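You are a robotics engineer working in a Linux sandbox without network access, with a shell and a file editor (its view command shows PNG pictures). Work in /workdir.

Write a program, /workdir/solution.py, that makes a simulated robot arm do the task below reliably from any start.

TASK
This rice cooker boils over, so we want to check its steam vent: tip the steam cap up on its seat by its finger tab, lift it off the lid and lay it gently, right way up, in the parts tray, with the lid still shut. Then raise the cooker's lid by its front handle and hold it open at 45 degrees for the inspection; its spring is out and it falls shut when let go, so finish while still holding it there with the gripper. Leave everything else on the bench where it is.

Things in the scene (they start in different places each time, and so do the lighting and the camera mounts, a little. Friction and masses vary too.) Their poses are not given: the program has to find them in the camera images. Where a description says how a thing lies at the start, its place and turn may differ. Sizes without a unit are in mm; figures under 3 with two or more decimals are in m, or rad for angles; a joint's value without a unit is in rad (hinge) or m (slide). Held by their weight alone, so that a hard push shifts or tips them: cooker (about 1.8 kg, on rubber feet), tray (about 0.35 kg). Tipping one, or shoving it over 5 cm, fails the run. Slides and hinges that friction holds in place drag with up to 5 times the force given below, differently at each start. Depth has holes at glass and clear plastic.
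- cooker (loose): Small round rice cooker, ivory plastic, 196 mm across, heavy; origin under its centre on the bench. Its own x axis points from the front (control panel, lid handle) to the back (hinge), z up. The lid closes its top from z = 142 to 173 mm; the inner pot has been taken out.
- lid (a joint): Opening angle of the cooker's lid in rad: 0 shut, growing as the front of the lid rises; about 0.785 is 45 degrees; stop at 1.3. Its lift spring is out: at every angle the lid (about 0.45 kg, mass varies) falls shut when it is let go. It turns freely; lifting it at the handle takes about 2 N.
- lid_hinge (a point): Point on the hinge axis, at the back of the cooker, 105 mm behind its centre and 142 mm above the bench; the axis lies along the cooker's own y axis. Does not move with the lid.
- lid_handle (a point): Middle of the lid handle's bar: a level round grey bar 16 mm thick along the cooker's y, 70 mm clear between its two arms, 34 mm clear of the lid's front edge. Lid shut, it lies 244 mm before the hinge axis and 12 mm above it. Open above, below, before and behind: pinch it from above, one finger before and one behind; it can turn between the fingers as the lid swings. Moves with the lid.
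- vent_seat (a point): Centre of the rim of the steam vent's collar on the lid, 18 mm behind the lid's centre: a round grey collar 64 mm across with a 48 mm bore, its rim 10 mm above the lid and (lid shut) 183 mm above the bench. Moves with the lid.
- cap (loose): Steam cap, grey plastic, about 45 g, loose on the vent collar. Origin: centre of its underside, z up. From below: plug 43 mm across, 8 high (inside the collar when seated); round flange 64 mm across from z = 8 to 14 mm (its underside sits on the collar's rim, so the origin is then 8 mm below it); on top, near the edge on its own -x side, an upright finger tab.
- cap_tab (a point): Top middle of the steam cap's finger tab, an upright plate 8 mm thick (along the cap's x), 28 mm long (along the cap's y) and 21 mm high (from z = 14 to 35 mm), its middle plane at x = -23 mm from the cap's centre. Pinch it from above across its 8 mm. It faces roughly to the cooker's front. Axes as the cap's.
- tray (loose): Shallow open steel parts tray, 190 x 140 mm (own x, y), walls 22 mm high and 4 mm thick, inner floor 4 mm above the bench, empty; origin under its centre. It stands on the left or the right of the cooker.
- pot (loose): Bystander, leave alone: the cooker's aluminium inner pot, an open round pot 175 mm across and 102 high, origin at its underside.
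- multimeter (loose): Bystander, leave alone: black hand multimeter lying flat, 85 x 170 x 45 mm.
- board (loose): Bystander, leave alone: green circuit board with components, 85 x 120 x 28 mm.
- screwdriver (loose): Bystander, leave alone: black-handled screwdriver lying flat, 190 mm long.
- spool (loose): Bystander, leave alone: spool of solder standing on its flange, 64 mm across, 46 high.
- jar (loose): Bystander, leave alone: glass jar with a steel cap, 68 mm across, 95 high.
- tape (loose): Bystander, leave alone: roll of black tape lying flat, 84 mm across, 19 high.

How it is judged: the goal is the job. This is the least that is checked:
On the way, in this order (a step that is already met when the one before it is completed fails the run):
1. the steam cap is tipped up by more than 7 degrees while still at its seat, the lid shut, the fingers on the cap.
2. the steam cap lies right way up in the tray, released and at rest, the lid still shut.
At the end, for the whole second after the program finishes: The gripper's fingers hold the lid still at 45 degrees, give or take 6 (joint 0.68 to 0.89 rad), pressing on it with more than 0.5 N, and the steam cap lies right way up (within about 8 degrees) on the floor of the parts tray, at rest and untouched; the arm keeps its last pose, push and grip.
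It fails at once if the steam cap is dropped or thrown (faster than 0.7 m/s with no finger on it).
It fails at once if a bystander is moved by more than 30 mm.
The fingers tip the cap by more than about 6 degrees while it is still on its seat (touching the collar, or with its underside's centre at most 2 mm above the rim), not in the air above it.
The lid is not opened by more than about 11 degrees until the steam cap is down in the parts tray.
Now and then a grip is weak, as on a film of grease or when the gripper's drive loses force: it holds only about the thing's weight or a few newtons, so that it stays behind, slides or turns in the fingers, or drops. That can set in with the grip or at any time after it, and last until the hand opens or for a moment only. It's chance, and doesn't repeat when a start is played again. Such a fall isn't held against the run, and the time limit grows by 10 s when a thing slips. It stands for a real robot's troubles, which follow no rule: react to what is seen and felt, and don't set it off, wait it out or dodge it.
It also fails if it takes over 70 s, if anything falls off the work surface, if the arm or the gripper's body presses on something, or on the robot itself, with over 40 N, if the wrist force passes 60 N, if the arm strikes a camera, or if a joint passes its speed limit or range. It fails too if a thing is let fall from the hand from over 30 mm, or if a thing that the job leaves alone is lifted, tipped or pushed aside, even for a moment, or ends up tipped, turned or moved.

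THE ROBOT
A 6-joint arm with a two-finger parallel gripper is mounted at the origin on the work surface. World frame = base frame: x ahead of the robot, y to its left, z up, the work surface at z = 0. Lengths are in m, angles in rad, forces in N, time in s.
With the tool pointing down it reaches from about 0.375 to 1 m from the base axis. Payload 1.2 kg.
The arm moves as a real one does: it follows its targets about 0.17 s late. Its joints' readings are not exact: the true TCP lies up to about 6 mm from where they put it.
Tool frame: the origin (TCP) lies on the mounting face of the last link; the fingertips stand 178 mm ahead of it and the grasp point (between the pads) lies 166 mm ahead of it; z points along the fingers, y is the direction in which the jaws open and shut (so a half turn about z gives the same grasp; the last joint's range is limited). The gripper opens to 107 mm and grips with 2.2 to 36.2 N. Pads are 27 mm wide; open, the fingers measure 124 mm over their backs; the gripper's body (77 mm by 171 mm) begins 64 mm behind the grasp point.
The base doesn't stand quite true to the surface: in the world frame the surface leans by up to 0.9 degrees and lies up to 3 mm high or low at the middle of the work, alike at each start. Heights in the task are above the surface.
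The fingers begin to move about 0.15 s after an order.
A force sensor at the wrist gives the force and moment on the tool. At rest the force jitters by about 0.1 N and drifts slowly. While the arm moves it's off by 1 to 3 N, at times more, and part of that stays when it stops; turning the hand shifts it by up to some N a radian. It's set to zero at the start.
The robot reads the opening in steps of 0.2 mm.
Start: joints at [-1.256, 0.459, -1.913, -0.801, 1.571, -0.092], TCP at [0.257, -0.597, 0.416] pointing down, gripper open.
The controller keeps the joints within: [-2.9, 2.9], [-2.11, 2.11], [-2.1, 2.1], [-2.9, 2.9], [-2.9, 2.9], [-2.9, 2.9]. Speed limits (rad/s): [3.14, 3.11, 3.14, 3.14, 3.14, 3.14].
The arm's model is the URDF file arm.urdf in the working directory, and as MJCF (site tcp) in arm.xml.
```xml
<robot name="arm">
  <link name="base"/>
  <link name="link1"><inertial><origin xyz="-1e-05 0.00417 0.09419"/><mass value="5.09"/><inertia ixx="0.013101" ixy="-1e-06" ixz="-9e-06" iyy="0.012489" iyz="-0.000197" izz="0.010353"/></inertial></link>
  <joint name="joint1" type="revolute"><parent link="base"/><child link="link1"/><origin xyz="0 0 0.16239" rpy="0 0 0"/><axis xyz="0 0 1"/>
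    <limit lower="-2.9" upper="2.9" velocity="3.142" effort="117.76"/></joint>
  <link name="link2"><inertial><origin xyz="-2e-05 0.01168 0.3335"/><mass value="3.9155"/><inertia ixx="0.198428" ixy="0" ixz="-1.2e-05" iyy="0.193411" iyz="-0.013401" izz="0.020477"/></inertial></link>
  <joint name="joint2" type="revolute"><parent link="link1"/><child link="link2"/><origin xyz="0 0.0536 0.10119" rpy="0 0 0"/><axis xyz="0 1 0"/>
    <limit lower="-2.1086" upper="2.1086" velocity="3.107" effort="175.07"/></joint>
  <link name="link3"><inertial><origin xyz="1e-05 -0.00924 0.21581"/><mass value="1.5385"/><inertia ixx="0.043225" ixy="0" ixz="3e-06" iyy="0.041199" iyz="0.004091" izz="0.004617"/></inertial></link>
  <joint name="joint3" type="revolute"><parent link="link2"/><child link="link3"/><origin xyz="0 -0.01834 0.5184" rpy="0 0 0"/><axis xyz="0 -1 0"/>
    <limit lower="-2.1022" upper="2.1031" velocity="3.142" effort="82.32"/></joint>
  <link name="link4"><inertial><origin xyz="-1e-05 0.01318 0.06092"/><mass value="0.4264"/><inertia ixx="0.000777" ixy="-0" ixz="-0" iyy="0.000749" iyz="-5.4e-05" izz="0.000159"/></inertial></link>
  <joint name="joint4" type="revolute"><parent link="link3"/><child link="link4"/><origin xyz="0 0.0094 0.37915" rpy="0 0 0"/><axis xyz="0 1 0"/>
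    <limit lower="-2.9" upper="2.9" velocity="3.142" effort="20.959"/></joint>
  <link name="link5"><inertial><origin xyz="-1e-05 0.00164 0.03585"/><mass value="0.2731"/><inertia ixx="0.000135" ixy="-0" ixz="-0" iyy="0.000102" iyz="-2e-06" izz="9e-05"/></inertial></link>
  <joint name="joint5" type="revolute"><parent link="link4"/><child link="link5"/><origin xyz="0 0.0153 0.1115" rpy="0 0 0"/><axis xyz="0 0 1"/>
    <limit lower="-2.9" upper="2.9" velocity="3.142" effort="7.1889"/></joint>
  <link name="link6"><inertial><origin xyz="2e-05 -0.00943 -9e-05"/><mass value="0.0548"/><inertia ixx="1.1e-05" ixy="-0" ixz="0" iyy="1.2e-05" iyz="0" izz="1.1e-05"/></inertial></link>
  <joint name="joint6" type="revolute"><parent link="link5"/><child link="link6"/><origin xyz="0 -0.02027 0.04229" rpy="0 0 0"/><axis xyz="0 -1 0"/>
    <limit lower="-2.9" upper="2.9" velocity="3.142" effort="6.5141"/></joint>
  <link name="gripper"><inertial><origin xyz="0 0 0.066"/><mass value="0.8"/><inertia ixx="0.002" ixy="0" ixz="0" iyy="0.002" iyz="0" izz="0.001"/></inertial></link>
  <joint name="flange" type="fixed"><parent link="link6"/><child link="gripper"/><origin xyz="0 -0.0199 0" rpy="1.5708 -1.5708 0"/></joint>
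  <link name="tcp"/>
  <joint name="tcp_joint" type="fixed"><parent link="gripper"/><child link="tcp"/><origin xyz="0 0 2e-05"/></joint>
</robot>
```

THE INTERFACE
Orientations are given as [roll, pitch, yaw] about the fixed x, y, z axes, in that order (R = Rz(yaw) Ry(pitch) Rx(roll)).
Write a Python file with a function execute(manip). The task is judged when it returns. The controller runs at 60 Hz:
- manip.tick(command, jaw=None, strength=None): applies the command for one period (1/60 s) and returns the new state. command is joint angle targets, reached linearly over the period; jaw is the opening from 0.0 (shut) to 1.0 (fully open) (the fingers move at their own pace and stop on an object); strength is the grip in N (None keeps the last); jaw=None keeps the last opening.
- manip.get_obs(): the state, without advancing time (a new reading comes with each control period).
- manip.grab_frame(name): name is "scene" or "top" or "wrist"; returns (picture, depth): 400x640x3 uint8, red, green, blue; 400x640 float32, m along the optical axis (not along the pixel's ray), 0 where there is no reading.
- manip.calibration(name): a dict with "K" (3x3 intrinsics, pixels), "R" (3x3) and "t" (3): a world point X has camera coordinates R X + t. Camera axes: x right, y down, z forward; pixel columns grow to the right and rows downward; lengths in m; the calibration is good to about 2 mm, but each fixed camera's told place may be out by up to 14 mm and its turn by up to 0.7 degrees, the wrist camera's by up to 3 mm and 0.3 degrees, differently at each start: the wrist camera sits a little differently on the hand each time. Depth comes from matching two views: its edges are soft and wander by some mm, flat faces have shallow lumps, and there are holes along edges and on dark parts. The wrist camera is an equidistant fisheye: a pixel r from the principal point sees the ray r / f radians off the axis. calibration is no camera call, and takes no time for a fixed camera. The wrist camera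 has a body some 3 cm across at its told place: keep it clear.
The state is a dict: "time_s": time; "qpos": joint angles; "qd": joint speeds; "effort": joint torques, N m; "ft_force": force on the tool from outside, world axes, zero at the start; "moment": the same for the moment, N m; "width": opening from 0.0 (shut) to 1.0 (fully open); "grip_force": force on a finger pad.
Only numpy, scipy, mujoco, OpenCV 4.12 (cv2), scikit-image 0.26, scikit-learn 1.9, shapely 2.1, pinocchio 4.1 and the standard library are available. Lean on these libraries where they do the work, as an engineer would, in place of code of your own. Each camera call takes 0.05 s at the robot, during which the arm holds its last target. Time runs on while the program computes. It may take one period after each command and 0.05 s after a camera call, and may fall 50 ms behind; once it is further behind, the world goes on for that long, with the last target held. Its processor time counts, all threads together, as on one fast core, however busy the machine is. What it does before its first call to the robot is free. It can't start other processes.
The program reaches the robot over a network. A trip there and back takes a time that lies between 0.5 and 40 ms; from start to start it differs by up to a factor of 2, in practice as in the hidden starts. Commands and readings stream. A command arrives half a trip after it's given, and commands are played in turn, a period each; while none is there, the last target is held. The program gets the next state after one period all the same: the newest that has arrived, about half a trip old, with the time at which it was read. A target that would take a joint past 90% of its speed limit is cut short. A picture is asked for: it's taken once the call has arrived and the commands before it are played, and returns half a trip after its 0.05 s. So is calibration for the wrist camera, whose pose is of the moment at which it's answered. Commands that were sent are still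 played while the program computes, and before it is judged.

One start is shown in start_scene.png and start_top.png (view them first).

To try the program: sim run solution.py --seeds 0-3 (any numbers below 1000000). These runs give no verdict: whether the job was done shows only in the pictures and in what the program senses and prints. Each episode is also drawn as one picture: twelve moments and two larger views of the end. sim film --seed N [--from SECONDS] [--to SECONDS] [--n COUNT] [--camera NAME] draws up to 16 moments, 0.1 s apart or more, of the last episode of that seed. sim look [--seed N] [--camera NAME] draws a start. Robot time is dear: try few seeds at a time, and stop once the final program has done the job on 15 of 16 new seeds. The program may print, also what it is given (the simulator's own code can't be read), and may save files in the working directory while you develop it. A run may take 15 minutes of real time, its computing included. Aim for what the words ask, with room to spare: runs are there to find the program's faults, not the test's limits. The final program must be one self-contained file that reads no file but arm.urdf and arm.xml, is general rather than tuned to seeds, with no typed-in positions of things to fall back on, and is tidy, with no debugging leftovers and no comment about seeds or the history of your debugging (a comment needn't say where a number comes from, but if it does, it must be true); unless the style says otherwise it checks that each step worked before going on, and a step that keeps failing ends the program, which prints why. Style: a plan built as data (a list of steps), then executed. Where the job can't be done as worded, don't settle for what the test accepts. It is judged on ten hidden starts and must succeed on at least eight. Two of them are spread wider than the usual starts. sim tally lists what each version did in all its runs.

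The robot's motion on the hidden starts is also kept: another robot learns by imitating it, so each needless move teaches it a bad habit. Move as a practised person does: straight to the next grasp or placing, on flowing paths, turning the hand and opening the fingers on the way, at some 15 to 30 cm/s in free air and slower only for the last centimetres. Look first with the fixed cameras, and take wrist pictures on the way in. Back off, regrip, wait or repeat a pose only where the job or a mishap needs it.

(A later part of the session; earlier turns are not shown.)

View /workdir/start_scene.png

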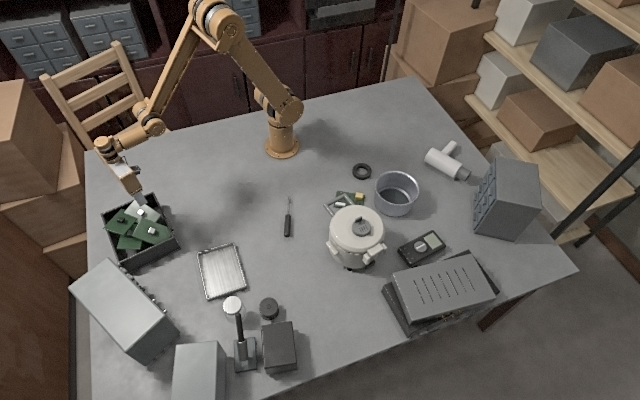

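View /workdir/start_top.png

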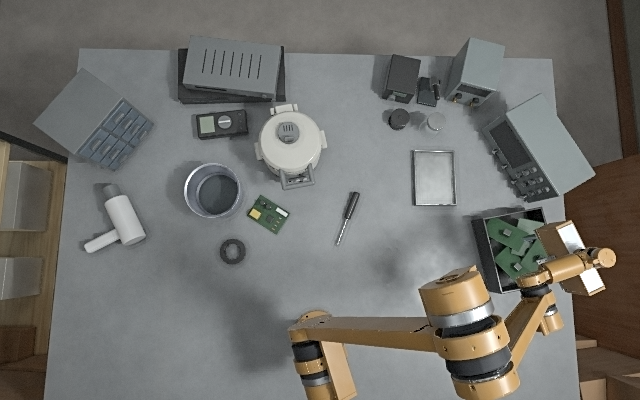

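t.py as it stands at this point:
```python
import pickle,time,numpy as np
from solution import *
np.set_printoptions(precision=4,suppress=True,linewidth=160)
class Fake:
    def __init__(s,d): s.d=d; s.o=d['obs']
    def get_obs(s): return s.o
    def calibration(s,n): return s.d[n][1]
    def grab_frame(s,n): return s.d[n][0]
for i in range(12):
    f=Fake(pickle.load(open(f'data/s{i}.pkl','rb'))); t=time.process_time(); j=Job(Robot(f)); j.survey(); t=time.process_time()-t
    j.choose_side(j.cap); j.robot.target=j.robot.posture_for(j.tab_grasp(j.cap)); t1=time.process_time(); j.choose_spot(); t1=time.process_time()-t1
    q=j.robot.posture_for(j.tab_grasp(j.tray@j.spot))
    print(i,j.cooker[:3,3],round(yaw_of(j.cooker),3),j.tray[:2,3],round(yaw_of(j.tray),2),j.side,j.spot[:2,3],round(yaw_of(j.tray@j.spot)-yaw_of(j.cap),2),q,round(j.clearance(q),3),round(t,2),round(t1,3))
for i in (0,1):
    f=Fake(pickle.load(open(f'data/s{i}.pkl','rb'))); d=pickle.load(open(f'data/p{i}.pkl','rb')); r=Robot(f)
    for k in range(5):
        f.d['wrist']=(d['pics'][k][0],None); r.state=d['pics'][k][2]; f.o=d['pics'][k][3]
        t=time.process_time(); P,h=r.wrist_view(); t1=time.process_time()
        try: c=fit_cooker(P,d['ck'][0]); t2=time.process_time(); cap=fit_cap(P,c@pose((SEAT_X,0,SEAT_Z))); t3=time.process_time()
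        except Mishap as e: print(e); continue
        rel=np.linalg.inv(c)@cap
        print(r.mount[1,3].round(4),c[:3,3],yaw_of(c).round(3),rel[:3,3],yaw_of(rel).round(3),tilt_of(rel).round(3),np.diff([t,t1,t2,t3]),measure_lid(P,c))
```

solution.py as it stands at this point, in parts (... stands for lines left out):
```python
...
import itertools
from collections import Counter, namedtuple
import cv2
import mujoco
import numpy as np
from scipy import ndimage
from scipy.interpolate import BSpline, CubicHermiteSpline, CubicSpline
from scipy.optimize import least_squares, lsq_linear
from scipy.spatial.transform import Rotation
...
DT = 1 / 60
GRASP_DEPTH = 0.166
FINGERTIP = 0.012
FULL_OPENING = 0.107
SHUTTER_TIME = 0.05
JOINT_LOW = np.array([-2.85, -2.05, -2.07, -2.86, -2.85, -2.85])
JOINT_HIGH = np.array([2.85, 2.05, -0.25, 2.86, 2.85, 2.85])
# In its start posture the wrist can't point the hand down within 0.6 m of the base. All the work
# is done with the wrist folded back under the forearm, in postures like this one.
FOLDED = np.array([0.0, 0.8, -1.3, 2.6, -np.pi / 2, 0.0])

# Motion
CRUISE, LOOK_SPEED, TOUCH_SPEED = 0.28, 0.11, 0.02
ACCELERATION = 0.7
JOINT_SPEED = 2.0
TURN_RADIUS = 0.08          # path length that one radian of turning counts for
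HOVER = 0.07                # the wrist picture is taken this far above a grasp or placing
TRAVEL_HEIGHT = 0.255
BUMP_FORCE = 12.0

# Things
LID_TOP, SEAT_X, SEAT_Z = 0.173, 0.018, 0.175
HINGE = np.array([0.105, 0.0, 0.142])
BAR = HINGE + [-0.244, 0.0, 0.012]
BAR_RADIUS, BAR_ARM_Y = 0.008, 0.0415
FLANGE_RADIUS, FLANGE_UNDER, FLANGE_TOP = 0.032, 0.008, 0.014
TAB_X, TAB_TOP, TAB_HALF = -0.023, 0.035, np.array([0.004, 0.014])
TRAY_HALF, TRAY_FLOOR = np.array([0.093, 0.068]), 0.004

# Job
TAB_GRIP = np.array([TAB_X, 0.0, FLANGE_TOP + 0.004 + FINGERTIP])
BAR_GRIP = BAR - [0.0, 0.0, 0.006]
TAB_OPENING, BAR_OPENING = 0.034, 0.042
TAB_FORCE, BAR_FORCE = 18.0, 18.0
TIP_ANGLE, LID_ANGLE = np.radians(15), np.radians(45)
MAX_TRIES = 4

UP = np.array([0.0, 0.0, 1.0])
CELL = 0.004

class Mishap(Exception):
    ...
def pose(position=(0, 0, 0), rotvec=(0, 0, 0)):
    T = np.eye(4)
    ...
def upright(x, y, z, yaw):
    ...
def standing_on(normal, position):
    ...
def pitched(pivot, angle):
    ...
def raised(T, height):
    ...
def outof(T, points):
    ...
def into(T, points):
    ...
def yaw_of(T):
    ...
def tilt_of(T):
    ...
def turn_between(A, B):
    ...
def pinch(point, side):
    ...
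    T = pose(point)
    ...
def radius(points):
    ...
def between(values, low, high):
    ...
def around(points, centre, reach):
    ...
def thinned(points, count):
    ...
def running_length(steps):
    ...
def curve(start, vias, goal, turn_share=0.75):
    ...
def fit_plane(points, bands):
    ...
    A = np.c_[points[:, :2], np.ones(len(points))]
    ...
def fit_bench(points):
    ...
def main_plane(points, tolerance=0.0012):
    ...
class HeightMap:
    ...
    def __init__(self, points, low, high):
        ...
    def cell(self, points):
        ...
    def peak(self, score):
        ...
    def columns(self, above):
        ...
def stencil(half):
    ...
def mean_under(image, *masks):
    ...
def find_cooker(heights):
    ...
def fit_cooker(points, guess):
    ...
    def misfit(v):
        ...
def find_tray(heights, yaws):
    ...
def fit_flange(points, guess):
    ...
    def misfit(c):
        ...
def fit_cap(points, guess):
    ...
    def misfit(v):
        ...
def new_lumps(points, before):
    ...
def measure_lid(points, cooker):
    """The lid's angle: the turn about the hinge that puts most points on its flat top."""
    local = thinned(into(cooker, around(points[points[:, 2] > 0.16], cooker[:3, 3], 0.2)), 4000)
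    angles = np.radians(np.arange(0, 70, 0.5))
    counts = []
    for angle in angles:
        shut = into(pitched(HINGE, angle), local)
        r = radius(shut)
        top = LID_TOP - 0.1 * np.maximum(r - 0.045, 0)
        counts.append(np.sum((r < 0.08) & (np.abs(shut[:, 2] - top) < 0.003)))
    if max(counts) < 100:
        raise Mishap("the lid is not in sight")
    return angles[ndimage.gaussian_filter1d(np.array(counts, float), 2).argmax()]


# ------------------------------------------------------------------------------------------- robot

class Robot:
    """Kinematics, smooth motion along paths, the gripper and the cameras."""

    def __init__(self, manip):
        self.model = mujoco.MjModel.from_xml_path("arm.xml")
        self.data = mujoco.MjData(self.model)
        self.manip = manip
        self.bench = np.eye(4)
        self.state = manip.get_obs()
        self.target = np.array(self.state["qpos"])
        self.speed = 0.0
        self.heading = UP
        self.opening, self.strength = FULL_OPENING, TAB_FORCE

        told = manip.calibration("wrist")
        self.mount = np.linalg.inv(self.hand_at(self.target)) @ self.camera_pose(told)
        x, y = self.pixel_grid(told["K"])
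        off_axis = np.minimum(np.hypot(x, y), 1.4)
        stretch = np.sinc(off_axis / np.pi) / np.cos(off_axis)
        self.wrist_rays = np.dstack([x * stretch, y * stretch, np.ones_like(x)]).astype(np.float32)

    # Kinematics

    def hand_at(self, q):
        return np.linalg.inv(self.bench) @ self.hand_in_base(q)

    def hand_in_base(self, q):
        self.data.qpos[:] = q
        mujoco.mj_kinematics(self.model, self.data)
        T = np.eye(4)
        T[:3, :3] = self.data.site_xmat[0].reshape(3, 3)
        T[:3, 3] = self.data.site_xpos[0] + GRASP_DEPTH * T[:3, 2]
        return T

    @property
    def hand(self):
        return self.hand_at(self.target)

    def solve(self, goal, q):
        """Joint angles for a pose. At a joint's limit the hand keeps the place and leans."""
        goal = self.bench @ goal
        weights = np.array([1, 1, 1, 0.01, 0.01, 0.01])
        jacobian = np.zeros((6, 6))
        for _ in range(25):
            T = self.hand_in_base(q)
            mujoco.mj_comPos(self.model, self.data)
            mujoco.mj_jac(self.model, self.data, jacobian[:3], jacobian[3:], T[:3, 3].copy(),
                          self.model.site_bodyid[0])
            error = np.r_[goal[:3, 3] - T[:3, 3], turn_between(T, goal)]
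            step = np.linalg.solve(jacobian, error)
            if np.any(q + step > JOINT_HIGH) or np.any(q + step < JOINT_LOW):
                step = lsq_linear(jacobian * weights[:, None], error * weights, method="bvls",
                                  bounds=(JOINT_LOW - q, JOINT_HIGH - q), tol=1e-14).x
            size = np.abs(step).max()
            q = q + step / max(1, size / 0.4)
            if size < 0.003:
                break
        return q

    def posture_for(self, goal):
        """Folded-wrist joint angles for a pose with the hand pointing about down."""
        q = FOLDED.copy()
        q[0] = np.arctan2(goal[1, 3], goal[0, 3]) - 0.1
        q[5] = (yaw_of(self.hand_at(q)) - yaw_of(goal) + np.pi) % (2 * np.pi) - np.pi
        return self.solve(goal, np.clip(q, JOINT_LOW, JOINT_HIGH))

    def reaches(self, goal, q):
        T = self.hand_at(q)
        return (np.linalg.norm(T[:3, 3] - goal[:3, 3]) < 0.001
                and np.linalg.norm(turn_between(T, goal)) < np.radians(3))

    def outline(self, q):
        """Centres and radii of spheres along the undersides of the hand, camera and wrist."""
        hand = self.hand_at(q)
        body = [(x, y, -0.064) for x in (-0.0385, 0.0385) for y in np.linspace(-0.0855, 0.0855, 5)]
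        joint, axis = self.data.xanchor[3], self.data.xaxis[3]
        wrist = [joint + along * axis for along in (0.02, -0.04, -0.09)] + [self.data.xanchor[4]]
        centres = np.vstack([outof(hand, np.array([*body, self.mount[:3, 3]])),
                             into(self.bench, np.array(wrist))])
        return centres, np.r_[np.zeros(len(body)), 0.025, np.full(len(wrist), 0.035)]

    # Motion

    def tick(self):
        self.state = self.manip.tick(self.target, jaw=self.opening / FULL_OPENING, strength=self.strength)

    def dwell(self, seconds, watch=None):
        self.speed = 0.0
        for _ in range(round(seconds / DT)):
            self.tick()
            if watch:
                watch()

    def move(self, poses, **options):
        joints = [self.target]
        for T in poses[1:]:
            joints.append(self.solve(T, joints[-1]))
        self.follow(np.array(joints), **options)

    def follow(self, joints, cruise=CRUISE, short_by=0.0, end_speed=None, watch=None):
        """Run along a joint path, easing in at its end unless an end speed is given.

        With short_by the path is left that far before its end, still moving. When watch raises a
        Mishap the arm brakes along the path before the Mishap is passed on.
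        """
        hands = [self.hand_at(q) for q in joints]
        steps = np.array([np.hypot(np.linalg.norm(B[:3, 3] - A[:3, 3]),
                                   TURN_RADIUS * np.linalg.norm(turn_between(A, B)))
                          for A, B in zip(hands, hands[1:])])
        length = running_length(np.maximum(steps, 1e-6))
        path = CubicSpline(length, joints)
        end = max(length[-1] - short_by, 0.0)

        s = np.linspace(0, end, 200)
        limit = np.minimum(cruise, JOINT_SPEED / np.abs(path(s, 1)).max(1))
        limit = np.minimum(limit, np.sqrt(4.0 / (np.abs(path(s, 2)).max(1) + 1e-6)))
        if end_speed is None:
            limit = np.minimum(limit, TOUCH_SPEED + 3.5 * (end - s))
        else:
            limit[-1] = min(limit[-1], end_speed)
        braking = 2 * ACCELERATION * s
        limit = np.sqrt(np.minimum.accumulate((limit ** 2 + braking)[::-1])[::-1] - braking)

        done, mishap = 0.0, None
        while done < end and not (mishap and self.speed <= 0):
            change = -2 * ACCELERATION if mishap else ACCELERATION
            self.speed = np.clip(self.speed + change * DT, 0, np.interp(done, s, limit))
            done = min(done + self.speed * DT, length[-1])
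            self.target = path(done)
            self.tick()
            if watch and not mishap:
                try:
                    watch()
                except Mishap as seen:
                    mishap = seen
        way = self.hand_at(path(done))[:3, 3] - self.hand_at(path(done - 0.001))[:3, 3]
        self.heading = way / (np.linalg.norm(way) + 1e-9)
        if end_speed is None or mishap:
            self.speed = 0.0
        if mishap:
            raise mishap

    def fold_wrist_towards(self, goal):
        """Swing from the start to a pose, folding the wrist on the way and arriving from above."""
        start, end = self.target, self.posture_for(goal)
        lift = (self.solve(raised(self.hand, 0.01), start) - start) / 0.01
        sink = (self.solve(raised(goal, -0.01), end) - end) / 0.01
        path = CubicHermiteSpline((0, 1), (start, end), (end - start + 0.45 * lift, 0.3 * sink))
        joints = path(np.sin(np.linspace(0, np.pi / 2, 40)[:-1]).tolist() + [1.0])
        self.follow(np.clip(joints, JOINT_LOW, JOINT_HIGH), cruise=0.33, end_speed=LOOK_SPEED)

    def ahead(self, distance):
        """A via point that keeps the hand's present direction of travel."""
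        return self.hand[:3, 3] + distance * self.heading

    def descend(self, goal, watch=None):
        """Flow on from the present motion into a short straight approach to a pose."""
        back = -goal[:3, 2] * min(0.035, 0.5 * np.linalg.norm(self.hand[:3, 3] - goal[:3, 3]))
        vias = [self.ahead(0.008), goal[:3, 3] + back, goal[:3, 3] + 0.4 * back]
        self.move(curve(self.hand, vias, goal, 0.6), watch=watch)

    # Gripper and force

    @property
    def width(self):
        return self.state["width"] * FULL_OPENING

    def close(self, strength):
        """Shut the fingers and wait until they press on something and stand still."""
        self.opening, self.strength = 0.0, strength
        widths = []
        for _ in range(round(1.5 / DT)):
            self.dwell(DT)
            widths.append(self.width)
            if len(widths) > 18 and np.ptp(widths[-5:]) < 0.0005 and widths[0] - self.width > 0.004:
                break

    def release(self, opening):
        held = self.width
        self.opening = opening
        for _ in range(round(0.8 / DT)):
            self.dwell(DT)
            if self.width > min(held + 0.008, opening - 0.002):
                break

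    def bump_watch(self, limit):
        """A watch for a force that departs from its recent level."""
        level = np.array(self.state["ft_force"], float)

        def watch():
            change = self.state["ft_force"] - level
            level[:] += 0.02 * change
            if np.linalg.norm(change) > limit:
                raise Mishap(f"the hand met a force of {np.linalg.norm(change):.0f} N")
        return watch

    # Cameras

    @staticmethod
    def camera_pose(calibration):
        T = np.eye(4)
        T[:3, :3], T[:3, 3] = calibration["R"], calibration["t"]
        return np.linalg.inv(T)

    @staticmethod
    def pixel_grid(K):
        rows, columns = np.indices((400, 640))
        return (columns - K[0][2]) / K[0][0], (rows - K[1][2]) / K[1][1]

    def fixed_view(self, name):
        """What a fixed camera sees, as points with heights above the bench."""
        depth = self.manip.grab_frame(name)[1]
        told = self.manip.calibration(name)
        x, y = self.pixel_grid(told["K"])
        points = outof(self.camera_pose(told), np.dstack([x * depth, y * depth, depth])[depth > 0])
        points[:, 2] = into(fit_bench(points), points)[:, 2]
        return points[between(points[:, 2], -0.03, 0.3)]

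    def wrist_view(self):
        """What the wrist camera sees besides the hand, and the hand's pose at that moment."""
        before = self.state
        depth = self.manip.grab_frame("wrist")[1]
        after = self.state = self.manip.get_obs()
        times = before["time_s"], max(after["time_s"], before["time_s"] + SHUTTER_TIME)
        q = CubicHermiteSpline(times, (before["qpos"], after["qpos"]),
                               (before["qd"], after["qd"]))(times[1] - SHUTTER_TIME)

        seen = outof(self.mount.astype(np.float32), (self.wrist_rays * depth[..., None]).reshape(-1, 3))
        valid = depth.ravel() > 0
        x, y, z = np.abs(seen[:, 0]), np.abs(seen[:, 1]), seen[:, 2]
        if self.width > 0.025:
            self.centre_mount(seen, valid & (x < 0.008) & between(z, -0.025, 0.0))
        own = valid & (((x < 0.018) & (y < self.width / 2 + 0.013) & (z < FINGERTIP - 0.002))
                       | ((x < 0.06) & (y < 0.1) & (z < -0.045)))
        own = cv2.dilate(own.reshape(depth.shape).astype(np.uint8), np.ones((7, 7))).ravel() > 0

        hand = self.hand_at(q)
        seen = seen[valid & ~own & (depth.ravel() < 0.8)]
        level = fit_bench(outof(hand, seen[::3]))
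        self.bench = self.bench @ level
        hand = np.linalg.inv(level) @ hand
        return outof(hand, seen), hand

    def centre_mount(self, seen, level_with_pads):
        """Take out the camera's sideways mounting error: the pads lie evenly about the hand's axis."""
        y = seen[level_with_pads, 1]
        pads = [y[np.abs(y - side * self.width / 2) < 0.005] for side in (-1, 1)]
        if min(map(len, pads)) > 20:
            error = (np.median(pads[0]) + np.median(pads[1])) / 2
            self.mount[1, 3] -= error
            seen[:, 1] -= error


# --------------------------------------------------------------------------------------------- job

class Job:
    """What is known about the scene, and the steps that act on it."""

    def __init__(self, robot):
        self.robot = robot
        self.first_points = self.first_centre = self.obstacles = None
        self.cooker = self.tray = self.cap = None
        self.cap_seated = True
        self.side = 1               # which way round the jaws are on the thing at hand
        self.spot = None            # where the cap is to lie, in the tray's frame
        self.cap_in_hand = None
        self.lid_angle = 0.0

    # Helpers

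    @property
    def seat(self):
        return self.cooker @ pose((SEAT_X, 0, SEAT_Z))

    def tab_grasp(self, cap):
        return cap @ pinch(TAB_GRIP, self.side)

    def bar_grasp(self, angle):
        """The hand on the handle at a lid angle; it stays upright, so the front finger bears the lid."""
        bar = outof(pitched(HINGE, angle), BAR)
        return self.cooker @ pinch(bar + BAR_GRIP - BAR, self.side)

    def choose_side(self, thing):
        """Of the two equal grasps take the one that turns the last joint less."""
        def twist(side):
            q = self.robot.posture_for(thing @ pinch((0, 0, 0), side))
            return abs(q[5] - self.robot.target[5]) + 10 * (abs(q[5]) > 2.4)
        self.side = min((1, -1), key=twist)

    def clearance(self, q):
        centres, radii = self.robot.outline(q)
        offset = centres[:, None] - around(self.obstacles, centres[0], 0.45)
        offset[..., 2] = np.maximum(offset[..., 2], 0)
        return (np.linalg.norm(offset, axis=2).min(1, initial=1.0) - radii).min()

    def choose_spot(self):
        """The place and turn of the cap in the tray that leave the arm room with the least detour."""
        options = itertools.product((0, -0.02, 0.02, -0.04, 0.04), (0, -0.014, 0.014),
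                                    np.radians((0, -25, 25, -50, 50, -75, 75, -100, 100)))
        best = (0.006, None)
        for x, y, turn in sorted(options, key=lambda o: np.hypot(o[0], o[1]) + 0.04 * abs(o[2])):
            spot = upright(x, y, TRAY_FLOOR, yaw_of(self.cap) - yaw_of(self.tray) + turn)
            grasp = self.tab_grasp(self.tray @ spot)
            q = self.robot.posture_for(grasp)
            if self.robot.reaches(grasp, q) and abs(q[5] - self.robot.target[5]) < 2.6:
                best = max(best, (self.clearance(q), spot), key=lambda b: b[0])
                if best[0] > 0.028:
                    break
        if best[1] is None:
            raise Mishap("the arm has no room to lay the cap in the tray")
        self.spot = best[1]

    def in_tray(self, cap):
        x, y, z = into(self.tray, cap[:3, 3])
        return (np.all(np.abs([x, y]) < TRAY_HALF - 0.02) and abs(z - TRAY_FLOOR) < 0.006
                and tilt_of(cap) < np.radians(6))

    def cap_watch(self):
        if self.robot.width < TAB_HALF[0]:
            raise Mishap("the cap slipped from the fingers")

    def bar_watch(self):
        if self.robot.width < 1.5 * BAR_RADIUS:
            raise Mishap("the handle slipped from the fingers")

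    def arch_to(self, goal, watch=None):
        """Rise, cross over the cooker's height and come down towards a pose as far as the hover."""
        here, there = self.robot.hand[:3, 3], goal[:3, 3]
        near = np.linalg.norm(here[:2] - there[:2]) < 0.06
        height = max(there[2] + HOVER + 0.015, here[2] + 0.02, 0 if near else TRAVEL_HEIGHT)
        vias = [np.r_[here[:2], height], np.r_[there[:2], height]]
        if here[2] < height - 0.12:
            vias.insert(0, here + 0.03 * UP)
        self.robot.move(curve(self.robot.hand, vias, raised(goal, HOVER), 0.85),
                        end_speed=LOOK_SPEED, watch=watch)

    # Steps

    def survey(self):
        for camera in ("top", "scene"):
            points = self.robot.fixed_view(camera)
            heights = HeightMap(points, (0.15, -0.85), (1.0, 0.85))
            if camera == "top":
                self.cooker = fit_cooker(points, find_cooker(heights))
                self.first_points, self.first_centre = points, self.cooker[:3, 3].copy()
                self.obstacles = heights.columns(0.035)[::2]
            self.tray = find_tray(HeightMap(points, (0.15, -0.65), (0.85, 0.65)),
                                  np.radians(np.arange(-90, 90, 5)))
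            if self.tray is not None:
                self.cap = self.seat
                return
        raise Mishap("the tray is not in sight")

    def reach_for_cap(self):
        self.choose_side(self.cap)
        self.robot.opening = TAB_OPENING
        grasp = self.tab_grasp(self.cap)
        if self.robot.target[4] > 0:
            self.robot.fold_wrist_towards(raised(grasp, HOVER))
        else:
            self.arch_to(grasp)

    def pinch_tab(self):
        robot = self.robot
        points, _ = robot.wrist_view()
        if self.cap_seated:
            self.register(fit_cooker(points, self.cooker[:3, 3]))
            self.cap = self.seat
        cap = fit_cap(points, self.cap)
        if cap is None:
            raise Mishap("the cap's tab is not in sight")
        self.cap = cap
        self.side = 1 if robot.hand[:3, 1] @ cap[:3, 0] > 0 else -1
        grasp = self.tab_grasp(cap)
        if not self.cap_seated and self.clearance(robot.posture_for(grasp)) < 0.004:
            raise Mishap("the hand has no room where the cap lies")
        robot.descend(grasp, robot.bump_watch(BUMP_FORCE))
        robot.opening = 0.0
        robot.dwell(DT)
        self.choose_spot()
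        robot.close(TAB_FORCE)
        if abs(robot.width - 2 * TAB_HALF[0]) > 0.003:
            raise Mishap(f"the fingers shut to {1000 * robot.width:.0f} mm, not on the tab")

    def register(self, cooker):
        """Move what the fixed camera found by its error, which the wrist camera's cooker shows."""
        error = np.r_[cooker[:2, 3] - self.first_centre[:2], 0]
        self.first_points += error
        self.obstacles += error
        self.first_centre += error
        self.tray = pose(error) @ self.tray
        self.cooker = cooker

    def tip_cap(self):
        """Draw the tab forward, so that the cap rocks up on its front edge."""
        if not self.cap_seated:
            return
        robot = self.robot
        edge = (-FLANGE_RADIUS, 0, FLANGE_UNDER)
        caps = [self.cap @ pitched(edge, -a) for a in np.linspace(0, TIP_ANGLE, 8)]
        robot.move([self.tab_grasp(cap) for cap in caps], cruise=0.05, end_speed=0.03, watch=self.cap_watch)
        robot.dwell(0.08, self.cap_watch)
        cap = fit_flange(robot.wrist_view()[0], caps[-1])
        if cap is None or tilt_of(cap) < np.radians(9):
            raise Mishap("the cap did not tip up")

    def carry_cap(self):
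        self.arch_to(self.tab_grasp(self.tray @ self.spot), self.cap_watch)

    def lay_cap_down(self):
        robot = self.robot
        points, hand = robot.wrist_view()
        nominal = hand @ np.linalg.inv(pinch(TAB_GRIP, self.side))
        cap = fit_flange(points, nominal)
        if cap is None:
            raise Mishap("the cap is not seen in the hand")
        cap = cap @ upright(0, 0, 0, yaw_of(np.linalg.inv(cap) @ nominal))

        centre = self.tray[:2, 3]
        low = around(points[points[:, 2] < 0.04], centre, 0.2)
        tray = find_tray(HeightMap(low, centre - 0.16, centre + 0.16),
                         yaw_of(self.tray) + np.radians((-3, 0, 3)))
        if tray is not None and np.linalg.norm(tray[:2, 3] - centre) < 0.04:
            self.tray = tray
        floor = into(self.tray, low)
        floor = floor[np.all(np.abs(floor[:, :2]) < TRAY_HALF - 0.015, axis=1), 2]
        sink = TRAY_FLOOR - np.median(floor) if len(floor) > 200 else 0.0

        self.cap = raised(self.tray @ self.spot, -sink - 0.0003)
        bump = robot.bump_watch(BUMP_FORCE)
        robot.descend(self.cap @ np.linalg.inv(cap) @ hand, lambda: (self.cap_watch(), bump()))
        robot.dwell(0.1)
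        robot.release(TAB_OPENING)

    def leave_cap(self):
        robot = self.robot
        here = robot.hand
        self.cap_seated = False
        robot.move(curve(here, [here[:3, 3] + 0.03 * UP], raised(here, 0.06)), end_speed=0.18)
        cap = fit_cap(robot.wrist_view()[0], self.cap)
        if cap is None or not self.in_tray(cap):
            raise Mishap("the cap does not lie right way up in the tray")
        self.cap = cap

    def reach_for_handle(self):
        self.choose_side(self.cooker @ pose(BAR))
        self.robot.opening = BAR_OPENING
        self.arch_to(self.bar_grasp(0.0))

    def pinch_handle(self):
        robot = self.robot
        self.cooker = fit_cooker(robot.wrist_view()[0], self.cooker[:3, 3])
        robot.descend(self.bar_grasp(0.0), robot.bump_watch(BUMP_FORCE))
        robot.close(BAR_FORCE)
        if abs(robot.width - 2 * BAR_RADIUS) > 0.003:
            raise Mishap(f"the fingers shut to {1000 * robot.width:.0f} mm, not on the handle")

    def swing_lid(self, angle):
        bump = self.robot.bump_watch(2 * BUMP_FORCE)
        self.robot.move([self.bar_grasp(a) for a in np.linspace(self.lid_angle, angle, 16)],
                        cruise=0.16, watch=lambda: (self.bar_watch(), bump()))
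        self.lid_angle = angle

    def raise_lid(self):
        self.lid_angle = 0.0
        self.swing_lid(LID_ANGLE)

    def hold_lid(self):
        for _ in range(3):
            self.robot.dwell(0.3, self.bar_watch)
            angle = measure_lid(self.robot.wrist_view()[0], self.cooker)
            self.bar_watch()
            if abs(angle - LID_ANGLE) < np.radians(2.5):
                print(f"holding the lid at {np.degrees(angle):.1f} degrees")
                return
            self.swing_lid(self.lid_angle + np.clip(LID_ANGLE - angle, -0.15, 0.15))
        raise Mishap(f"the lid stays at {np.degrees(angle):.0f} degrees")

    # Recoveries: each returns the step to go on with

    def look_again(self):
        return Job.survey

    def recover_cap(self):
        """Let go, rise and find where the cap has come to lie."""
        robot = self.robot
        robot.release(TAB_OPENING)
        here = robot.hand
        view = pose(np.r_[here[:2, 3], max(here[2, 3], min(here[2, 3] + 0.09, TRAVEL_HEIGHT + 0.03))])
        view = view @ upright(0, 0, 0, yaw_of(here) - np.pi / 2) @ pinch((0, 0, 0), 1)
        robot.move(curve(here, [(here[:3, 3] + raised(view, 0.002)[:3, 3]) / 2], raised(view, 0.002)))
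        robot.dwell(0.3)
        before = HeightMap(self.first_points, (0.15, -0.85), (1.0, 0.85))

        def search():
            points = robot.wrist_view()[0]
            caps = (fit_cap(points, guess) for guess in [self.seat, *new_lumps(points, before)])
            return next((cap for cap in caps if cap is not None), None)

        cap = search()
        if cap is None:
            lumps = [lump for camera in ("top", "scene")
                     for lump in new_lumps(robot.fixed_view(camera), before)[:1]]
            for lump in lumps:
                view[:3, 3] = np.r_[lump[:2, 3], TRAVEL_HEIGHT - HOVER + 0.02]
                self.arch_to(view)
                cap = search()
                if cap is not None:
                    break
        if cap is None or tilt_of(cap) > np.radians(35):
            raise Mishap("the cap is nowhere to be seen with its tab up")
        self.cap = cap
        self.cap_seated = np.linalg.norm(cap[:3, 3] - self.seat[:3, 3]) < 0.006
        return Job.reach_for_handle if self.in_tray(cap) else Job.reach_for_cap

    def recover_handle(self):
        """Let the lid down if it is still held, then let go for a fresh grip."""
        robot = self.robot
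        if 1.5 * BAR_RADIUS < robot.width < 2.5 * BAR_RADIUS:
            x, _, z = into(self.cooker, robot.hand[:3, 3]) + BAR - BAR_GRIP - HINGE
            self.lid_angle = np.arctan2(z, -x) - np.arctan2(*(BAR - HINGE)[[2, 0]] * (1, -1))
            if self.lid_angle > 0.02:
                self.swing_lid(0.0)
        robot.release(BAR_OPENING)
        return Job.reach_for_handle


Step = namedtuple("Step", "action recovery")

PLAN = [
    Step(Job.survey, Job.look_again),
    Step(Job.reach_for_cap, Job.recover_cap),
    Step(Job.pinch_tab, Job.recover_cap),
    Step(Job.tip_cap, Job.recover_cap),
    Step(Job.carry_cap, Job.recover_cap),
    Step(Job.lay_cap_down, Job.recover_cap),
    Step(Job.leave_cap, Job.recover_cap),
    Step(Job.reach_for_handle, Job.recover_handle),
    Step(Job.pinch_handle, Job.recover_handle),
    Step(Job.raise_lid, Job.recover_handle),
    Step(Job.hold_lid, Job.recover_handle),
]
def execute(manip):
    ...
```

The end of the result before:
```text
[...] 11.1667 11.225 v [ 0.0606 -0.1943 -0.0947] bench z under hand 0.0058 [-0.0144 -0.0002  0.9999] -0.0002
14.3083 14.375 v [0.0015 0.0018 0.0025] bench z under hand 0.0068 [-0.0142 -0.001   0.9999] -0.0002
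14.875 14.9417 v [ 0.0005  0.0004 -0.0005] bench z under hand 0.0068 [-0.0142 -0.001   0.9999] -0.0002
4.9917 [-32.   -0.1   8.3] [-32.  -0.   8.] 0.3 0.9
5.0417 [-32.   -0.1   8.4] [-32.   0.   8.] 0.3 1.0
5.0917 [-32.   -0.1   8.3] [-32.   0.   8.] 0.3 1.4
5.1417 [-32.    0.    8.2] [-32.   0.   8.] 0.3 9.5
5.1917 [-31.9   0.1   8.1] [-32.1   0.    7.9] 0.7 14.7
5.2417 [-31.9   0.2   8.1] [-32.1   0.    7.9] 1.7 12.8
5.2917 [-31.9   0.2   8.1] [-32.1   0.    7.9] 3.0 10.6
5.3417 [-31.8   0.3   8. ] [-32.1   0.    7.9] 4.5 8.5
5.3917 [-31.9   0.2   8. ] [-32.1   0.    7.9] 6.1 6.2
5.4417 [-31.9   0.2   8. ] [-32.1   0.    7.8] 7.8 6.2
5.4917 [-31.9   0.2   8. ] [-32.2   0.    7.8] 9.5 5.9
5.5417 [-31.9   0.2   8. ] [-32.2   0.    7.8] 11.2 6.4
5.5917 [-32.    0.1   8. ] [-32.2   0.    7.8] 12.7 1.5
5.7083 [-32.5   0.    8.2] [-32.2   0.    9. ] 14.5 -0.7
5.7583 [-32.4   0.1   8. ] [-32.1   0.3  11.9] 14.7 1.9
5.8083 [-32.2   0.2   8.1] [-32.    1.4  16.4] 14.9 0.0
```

```bash
cd /workdir; python - <<'E'
s=open('solution.py').read()
def rep(a,b):
    global s
    assert s.count(a)==1,a
    s=s.replace(a,b)
rep("0.28, 0.11, 0.02","0.28, 0.10, 0.02")
rep("HOVER = 0.07 ","HOVER = 0.06 ")
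rep("""        if end_speed is None:
            limit = np.minimum(limit, TOUCH_SPEED + 3.5 * (end - s))
        else:
            limit[-1] = min(limit[-1], end_speed)
""","""        limit = np.minimum(limit, (end_speed or TOUCH_SPEED) + 3.2 * (end - s))
""")
rep("""cruise=CRUISE, short_by=0.0, end_speed=None, watch=None):
        \"\"\"Run along a joint path, easing in at its end unless an end speed is given.

        With short_by the path is left that far before its end, still moving. When watch raises a
        Mishap the arm brakes along the path before the Mishap is passed on.
""","""cruise=CRUISE, end_speed=None, watch=None):
        \"\"\"Run along a joint path and ease to a stop, or to an end speed that the next path takes over.

        When watch raises a Mishap the arm brakes along the path before the Mishap is passed on.
""")
rep("end = max(length[-1] - short_by, 0.0)","end = length[-1]")
rep("min(done + self.speed * DT, length[-1])","min(done + self.speed * DT, end)")
rep("0.45 * lift","0.25 * lift")
rep("path(np.sin(np.linspace(0, np.pi / 2, 40)[:-1]).tolist() + [1.0])","path(np.linspace(0, 1, 50))")
rep("cruise=0.33, end","cruise=0.3, end")
rep("goal, 0.6), watch=watch)","goal, 0.6), cruise=0.11, watch=watch)")
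rep("""        caps = [self.cap @ pitched(edge, -a) for a in np.linspace(0, TIP_ANGLE, 8)]
        robot.move([self.tab_grasp(cap) for cap in caps], cruise=0.05, end_speed=0.03, watch=self.cap_watch)
""","""        eased = raised(self.cap, 0.0003)        # so that the edge doesn't bear hard on the collar
        caps = [eased @ pitched(edge, -a) for a in np.linspace(0, TIP_ANGLE, 8)]
        robot.move([self.tab_grasp(cap) for cap in caps], cruise=0.05, watch=self.cap_watch)
""")
rep("""        if cap is None:
            raise Mishap("the cap is not seen in the hand")
        cap = cap @ upright(0, 0, 0, yaw_of(np.linalg.inv(cap) @ nominal))
""","""        self.cap_watch()
        cap = nominal if cap is None else cap @ upright(0, 0, 0, yaw_of(np.linalg.inv(cap) @ nominal))
""")
rep("""-sink - 0.0003)
        bump = robot.bump_watch(BUMP_FORCE)""","""-sink)
        bump = robot.bump_watch(1.5 * BUMP_FORCE)""")
rep("""        robot.dwell(0.1)
        robot.release(TAB_OPENING)

    def leave_cap(self):
        robot = self.robot
        here = robot.hand
        self.cap_seated = False
        robot.move(curve(here, [here[:3, 3] + 0.03 * UP], raised(here, 0.06)), end_speed=0.18)
        cap = fit_cap(robot.wrist_view()[0], self.cap)
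""","""
    def let_go_of_cap(self):
        self.robot.dwell(0.1)
        self.robot.release(TAB_OPENING)
        cap = fit_flange(self.robot.wrist_view()[0], self.cap)
""")
rep("Job.leave_cap","Job.let_go_of_cap")
rep("        self.cap_in_hand = None\n","")
rep("TAB_FORCE, BAR_FORCE = 18.0, 18.0","TAB_FORCE, BAR_FORCE = 15.0, 18.0")
open('solution.py','w').write(s)
E
cat > t4.py <<'E'
exec(open('t.py').read().split('for i in range(12)')[0])
for i in (9,0,5,10):
    f=Fake(pickle.load(open(f'data/s{i}.pkl','rb'))); j=Job(Robot(f)); j.survey(); r=j.robot
    def fo(J,**k):
        H=[r.hand_at(q) for q in J]; print('z',np.array([h[2,3] for h in H])[::4]); print('clr',np.array([j.clearance(q) for q in J])[::4]); r.target=J[-1]
    r.follow=fo; j.reach_for_cap()
    q=r.posture_for(j.tab_grasp(j.tray@upright(0,0,.004,yaw_of(j.cap)-yaw_of(j.tray))))
    c,rad=r.outline(q); o=c[:,None]-j.obstacles; o[...,2]=np.maximum(o[...,2],0); d=np.linalg.norm(o,axis=2)-rad[:,None]; a,b=np.unravel_index(d.argmin(),d.shape); print(i,a,c[a],j.obstacles[b],d.min())
E
python t4.py;  cat solution.py hooks.py > dev.py; sim run dev.py --seeds 2-5
```

```text
z [0.2495 0.2444 0.2684 0.3147 0.3609 0.3831 0.3734 0.3437 0.3134 0.2952 0.2884 0.2836 0.27  ]
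clr [0.0346 0.0164 0.006  0.0277 0.092  0.168  0.2408 0.2323 0.1487 0.129  0.1321 0.141  0.132 ]
9 12 [ 0.3231 -0.5268  0.2402] [ 0.322  -0.55    0.2872] -0.011730502163748657
z [0.2495 0.2443 0.2682 0.3144 0.3604 0.3826 0.3729 0.3432 0.3131 0.295  0.2883 0.2835 0.27  ]
clr [0.0473 0.012  0.0245 0.0358 0.0468 0.0977 0.1626 0.196  0.129  0.1033 0.1245 0.1409 0.1322]
0 2 [ 0.4479 -0.2622  0.098 ] [ 0.478  -0.218   0.1029] 0.05354219503705043
z [0.2495 0.244  0.2673 0.313  0.3586 0.3805 0.3709 0.3414 0.3117 0.2942 0.288  0.2837 0.2704]
clr [0.0472 0.023  0.0257 0.0775 0.1655 0.2496 0.2414 0.2525 0.1559 0.1208 0.1238 0.1412 0.1327]
5 5 [ 0.5763 -0.379   0.098 ] [ 0.642  -0.414   0.0847] 0.07563554965710949
z [0.2494 0.2445 0.2686 0.315  0.3613 0.3836 0.374  0.3442 0.314  0.2957 0.2889 0.284  0.2704]
clr [0.0513 0.0261 0.0257 0.0587 0.127  0.1951 0.2017 0.2029 0.1513 0.1128 0.1204 0.1393 0.132 ]
10 11 [0.6275 0.546  0.2402] [0.65   0.594  0.2222] 0.020940455903553666
seed 2: ran (16.31 s, 0.22 s of it while the program computed)
  peaks (forces smoothed over 0.04 s; joint_speed as a share of its limit): {'wrist_N': 8.87, 'joint_speed': 0.6}
  printed:
      survey             0.01- 0.29 w=107.1 g= 0.0 dF=[0 0 0] ck=[ 0.5787 -0.1049 -0.0009] -0.812 cap=[ 0.5911 -0.1179  0.1741]
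      reach_for_cap      0.29- 3.86 w= 34.0 g= 0.0 dF=[4.9 4.5 4.3] ck=[ 0.5787 -0.1049 -0.0009] -0.812 cap=[ 0.5911 -0.1179  0.1741]
      pinch_tab          3.86- 5.37 w=  7.9 g=15.0 dF=[3.4 1.9 2. ] ck=[ 0.5705 -0.1045  0.0001] -0.807 cap=[ 0.5842 -0.1167  0.1753]
      tip_cap            5.37- 6.08 w=  7.9 g=15.0 dF=[1.5 3.3 9.2] ck=[ 0.5705 -0.1045  0.0001] -0.807 cap=[ 0.5842 -0.1167  0.1753]
      carry_cap          6.08- 7.80 w=  7.9 g=15.0 dF=[3.8 2.6 2.8] ck=[ 0.5705 -0.1045  0.0001] -0.807 cap=[ 0.5842 -0.1167  0.1753]
      lay_cap_down       7.80- 8.66 w=  7.9 g=15.0 dF=[2.3 2.  2.4] ck=[ 0.5705 -0.1045  0.0001] -0.807 cap=[ 0.3817 -0.2816  0.0041]
      let_go_of_cap      8.66- 9.06 w= 28.3 g= 0.0 dF=[0.6 1.2 1.4] ck=[ 0.5705 -0.1045  0.0001] -0.807 cap=[ 0.3802 -0.2818  0.0036]
      reach_for_handle   9.06-11.06 w= 42.1 g= 0.0 dF=[2.4 2.6 2.8] ck=[ 0.5705 -0.1045  0.0001] -0.807 cap=[ 0.3802 -0.2818  0.0036]
      pinch_handle      11.06-12.35 w= 15.5 g=18.0 dF=[2.6 2.5 2. ] ck=[ 0.5707 -0.1038  0.0002] -0.796 cap=[ 0.3802 -0.2818  0.0036]
      raise_lid         12.35-14.02 w= 15.5 g=18.0 dF=[5.9 5.5 5.9] ck=[ 0.5707 -0.1038  0.0002] -0.796 cap=[ 0.3802 -0.2818  0.0036]
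    holding the lid at 44.0 degrees
      hold_lid          14.02-14.38 w= 15.5 g=18.0 dF=[0.9 1.  1.1] ck=[ 0.5707 -0.1038  0.0002] -0.796 cap=[ 0.3802 -0.2818  0.0036]
    data/r_b945.pkl
seed 3: ran (16.47 s, 0.21 s of it while the program computed)
  peaks (forces smoothed over 0.04 s; joint_speed as a share of its limit): {'wrist_N': 12.97, 'joint_speed': 0.6}
  printed:
      survey             0.01- 0.28 w=107.1 g= 0.0 dF=[0 0 0] ck=[ 0.6029 -0.1247 -0.0004] -0.297 cap=[ 0.6201 -0.13    0.1746]
      reach_for_cap      0.28- 3.92 w= 34.0 g= 0.0 dF=[3.5 4.1 4.5] ck=[ 0.6029 -0.1247 -0.0004] -0.297 cap=[ 0.6201 -0.13    0.1746]
      pinch_tab          3.92- 5.38 w=  7.9 g=15.0 dF=[1.6 1.8 1.6] ck=[ 0.6066 -0.1169  0.0007] -0.286 cap=[ 0.6244 -0.1217  0.1759]
      tip_cap            5.38- 6.09 w=  7.9 g=15.0 dF=[ 2.5  1.5 13.8] ck=[ 0.6066 -0.1169  0.0007] -0.286 cap=[ 0.6244 -0.1217  0.1759]
      carry_cap          6.09- 7.84 w=  7.9 g=15.0 dF=[2.3 3.3 2.8] ck=[ 0.6066 -0.1169  0.0007] -0.286 cap=[ 0.6244 -0.1217  0.1759]
      lay_cap_down       7.84- 8.71 w=  7.9 g=15.0 dF=[1.7 1.2 1.3] ck=[ 0.6066 -0.1169  0.0007] -0.286 cap=[ 0.5538 -0.3822  0.0041]
      let_go_of_cap      8.71- 9.12 w= 29.1 g= 0.0 dF=[1.1 0.5 1. ] ck=[ 0.6066 -0.1169  0.0007] -0.286 cap=[ 0.5518 -0.3828  0.0034]
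      reach_for_handle   9.12-11.21 w= 42.1 g= 0.0 dF=[2.7 2.5 3. ] ck=[ 0.6066 -0.1169  0.0007] -0.286 cap=[ 0.5518 -0.3828  0.0034]
      pinch_handle      11.21-12.51 w= 15.5 g=18.0 dF=[2.8 1.4 3. ] ck=[ 0.6067 -0.1154  0.0007] -0.286 cap=[ 0.5518 -0.3828  0.0034]
      raise_lid         12.51-14.18 w= 15.5 g=18.0 dF=[6.6 2.3 5.9] ck=[ 0.6067 -0.1154  0.0007] -0.286 cap=[ 0.5518 -0.3828  0.0034]
    holding the lid at 44.5 degrees
      hold_lid          14.18-14.53 w= 15.5 g=18.0 dF=[0.4 0.5 0.6] ck=[ 0.6067 -0.1154  0.0007] -0.286 cap=[ 0.5518 -0.3828  0.0034]
    data/r_2427.pkl
seed 4: ran (16.45 s, 0.21 s of it while the program computed)
  peaks (forces smoothed over 0.04 s; joint_speed as a share of its limit): {'wrist_N': 10.66, 'joint_speed': 0.59}
  printed:
      survey             0.01- 0.28 w=107.1 g= 0.0 dF=[0 0 0] ck=[ 0.5725 -0.0606 -0.0015] -0.736 cap=[ 0.5859 -0.0727  0.1735]
      reach_for_cap      0.28- 3.92 w= 34.0 g= 0.0 dF=[7.4 7.6 6.1] ck=[ 0.5725 -0.0606 -0.0015] -0.736 cap=[ 0.5859 -0.0727  0.1735]
      pinch_tab          3.92- 5.38 w=  7.9 g=15.0 dF=[2.2 2.3 2.9] ck=[ 0.5879 -0.0595  0.0003] -0.701 cap=[ 0.6014 -0.0718  0.1754]
      tip_cap            5.38- 6.09 w=  7.9 g=15.0 dF=[ 2.3  2.5 10.4] ck=[ 0.5879 -0.0595  0.0003] -0.701 cap=[ 0.6014 -0.0718  0.1754]
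      carry_cap          6.09- 7.99 w=  7.9 g=15.0 dF=[3.1 2.6 2.8] ck=[ 0.5879 -0.0595  0.0003] -0.701 cap=[ 0.6014 -0.0718  0.1754]
      lay_cap_down       7.99- 8.89 w=  7.9 g=15.0 dF=[2.  2.2 2.6] ck=[ 0.5879 -0.0595  0.0003] -0.701 cap=[0.5133 0.2511 0.004 ]
      let_go_of_cap      8.89- 9.31 w= 29.1 g= 0.0 dF=[0.9 1.1 0.8] ck=[ 0.5879 -0.0595  0.0003] -0.701 cap=[0.5111 0.2509 0.0037]
      reach_for_handle   9.31-11.21 w= 42.1 g= 0.0 dF=[3.1 3.3 2.9] ck=[ 0.5879 -0.0595  0.0003] -0.701 cap=[0.5111 0.2509 0.0037]
      pinch_handle      11.21-12.47 w= 15.5 g=18.0 dF=[4.8 4.  2.3] ck=[ 0.5882 -0.0596  0.0003] -0.708 cap=[0.5111 0.2509 0.0037]
      raise_lid         12.47-14.14 w= 15.7 g=18.0 dF=[6.6 4.8 5.1] ck=[ 0.5882 -0.0596  0.0003] -0.708 cap=[0.5111 0.2509 0.0037]
    holding the lid at 44.5 degrees
      hold_lid          14.14-14.51 w= 15.7 g=18.0 dF=[1.  0.6 0.6] ck=[ 0.5882 -0.0596  0.0003] -0.708 cap=[0.5111 0.2509 0.0037]
    data/r_dc6b.pkl
seed 5: ran (18.33 s, 0.21 s of it while the program computed)
  peaks (forces smoothed over 0.04 s; joint_speed as a share of its limit): {'wrist_N': 9.56, 'joint_speed': 0.52}
  printed:
      survey             0.01- 0.28 w=107.1 g= 0.0 dF=[0 0 0] ck=[ 0.5167  0.1444 -0.0004] -0.326 cap=[0.5338 0.1386 0.1746]
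      reach_for_cap      0.28- 4.38 w= 34.0 g= 0.0 dF=[6.  3.4 3.8] ck=[ 0.5167  0.1444 -0.0004] -0.326 cap=[0.5338 0.1386 0.1746]
      pinch_tab          4.38- 5.92 w=  7.9 g=15.0 dF=[2.6 3.7 2. ] ck=[0.5189 0.1454 0.0009] -0.327 cap=[0.5369 0.1398 0.1761]
      tip_cap            5.92- 6.63 w=  7.9 g=15.0 dF=[1.4 3.2 9.2] ck=[0.5189 0.1454 0.0009] -0.327 cap=[0.5369 0.1398 0.1761]
      carry_cap          6.63- 8.98 w=  7.9 g=15.0 dF=[3.1 3.3 3.4] ck=[0.5189 0.1454 0.0009] -0.327 cap=[0.5369 0.1398 0.1761]
      lay_cap_down       8.98- 9.83 w=  7.9 g=15.0 dF=[1.6 1.7 2. ] ck=[0.5189 0.1454 0.0009] -0.327 cap=[ 0.5362 -0.3209  0.0041]
      let_go_of_cap      9.83-10.24 w= 28.3 g= 0.0 dF=[0.7 0.9 0.8] ck=[0.5189 0.1454 0.0009] -0.327 cap=[ 0.5352 -0.3221  0.0031]
      reach_for_handle  10.24-13.04 w= 42.1 g= 0.0 dF=[3.2 2.9 3.2] ck=[0.5189 0.1454 0.0009] -0.327 cap=[ 0.5352 -0.3221  0.0031]
      pinch_handle      13.04-14.36 w= 15.5 g=18.0 dF=[2.3 2.9 3.7] ck=[0.519  0.1448 0.0008] -0.328 cap=[ 0.5352 -0.3221  0.0031]
      raise_lid         14.36-16.02 w= 15.5 g=18.0 dF=[6.8 2.9 4.9] ck=[0.519  0.1448 0.0008] -0.328 cap=[ 0.5352 -0.3221  0.0031]
    holding the lid at 44.5 degrees
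      hold_lid          16.02-16.39 w= 15.5 g=18.0 dF=[0.6 1.  0.8] ck=[0.519  0.1448 0.0008] -0.328 cap=[ 0.5352 -0.3221  0.0031]
    data/r_c270.pkl
seed 2 drawn, picture: /workdir/pics/film_21_2.png
seed 3 drawn, picture: /workdir/pics/film_21_3.png
seed 4 drawn, picture: /workdir/pics/film_21_4.png
seed 5 drawn, picture: /workdir/pics/film_21_5.png
4 run
```

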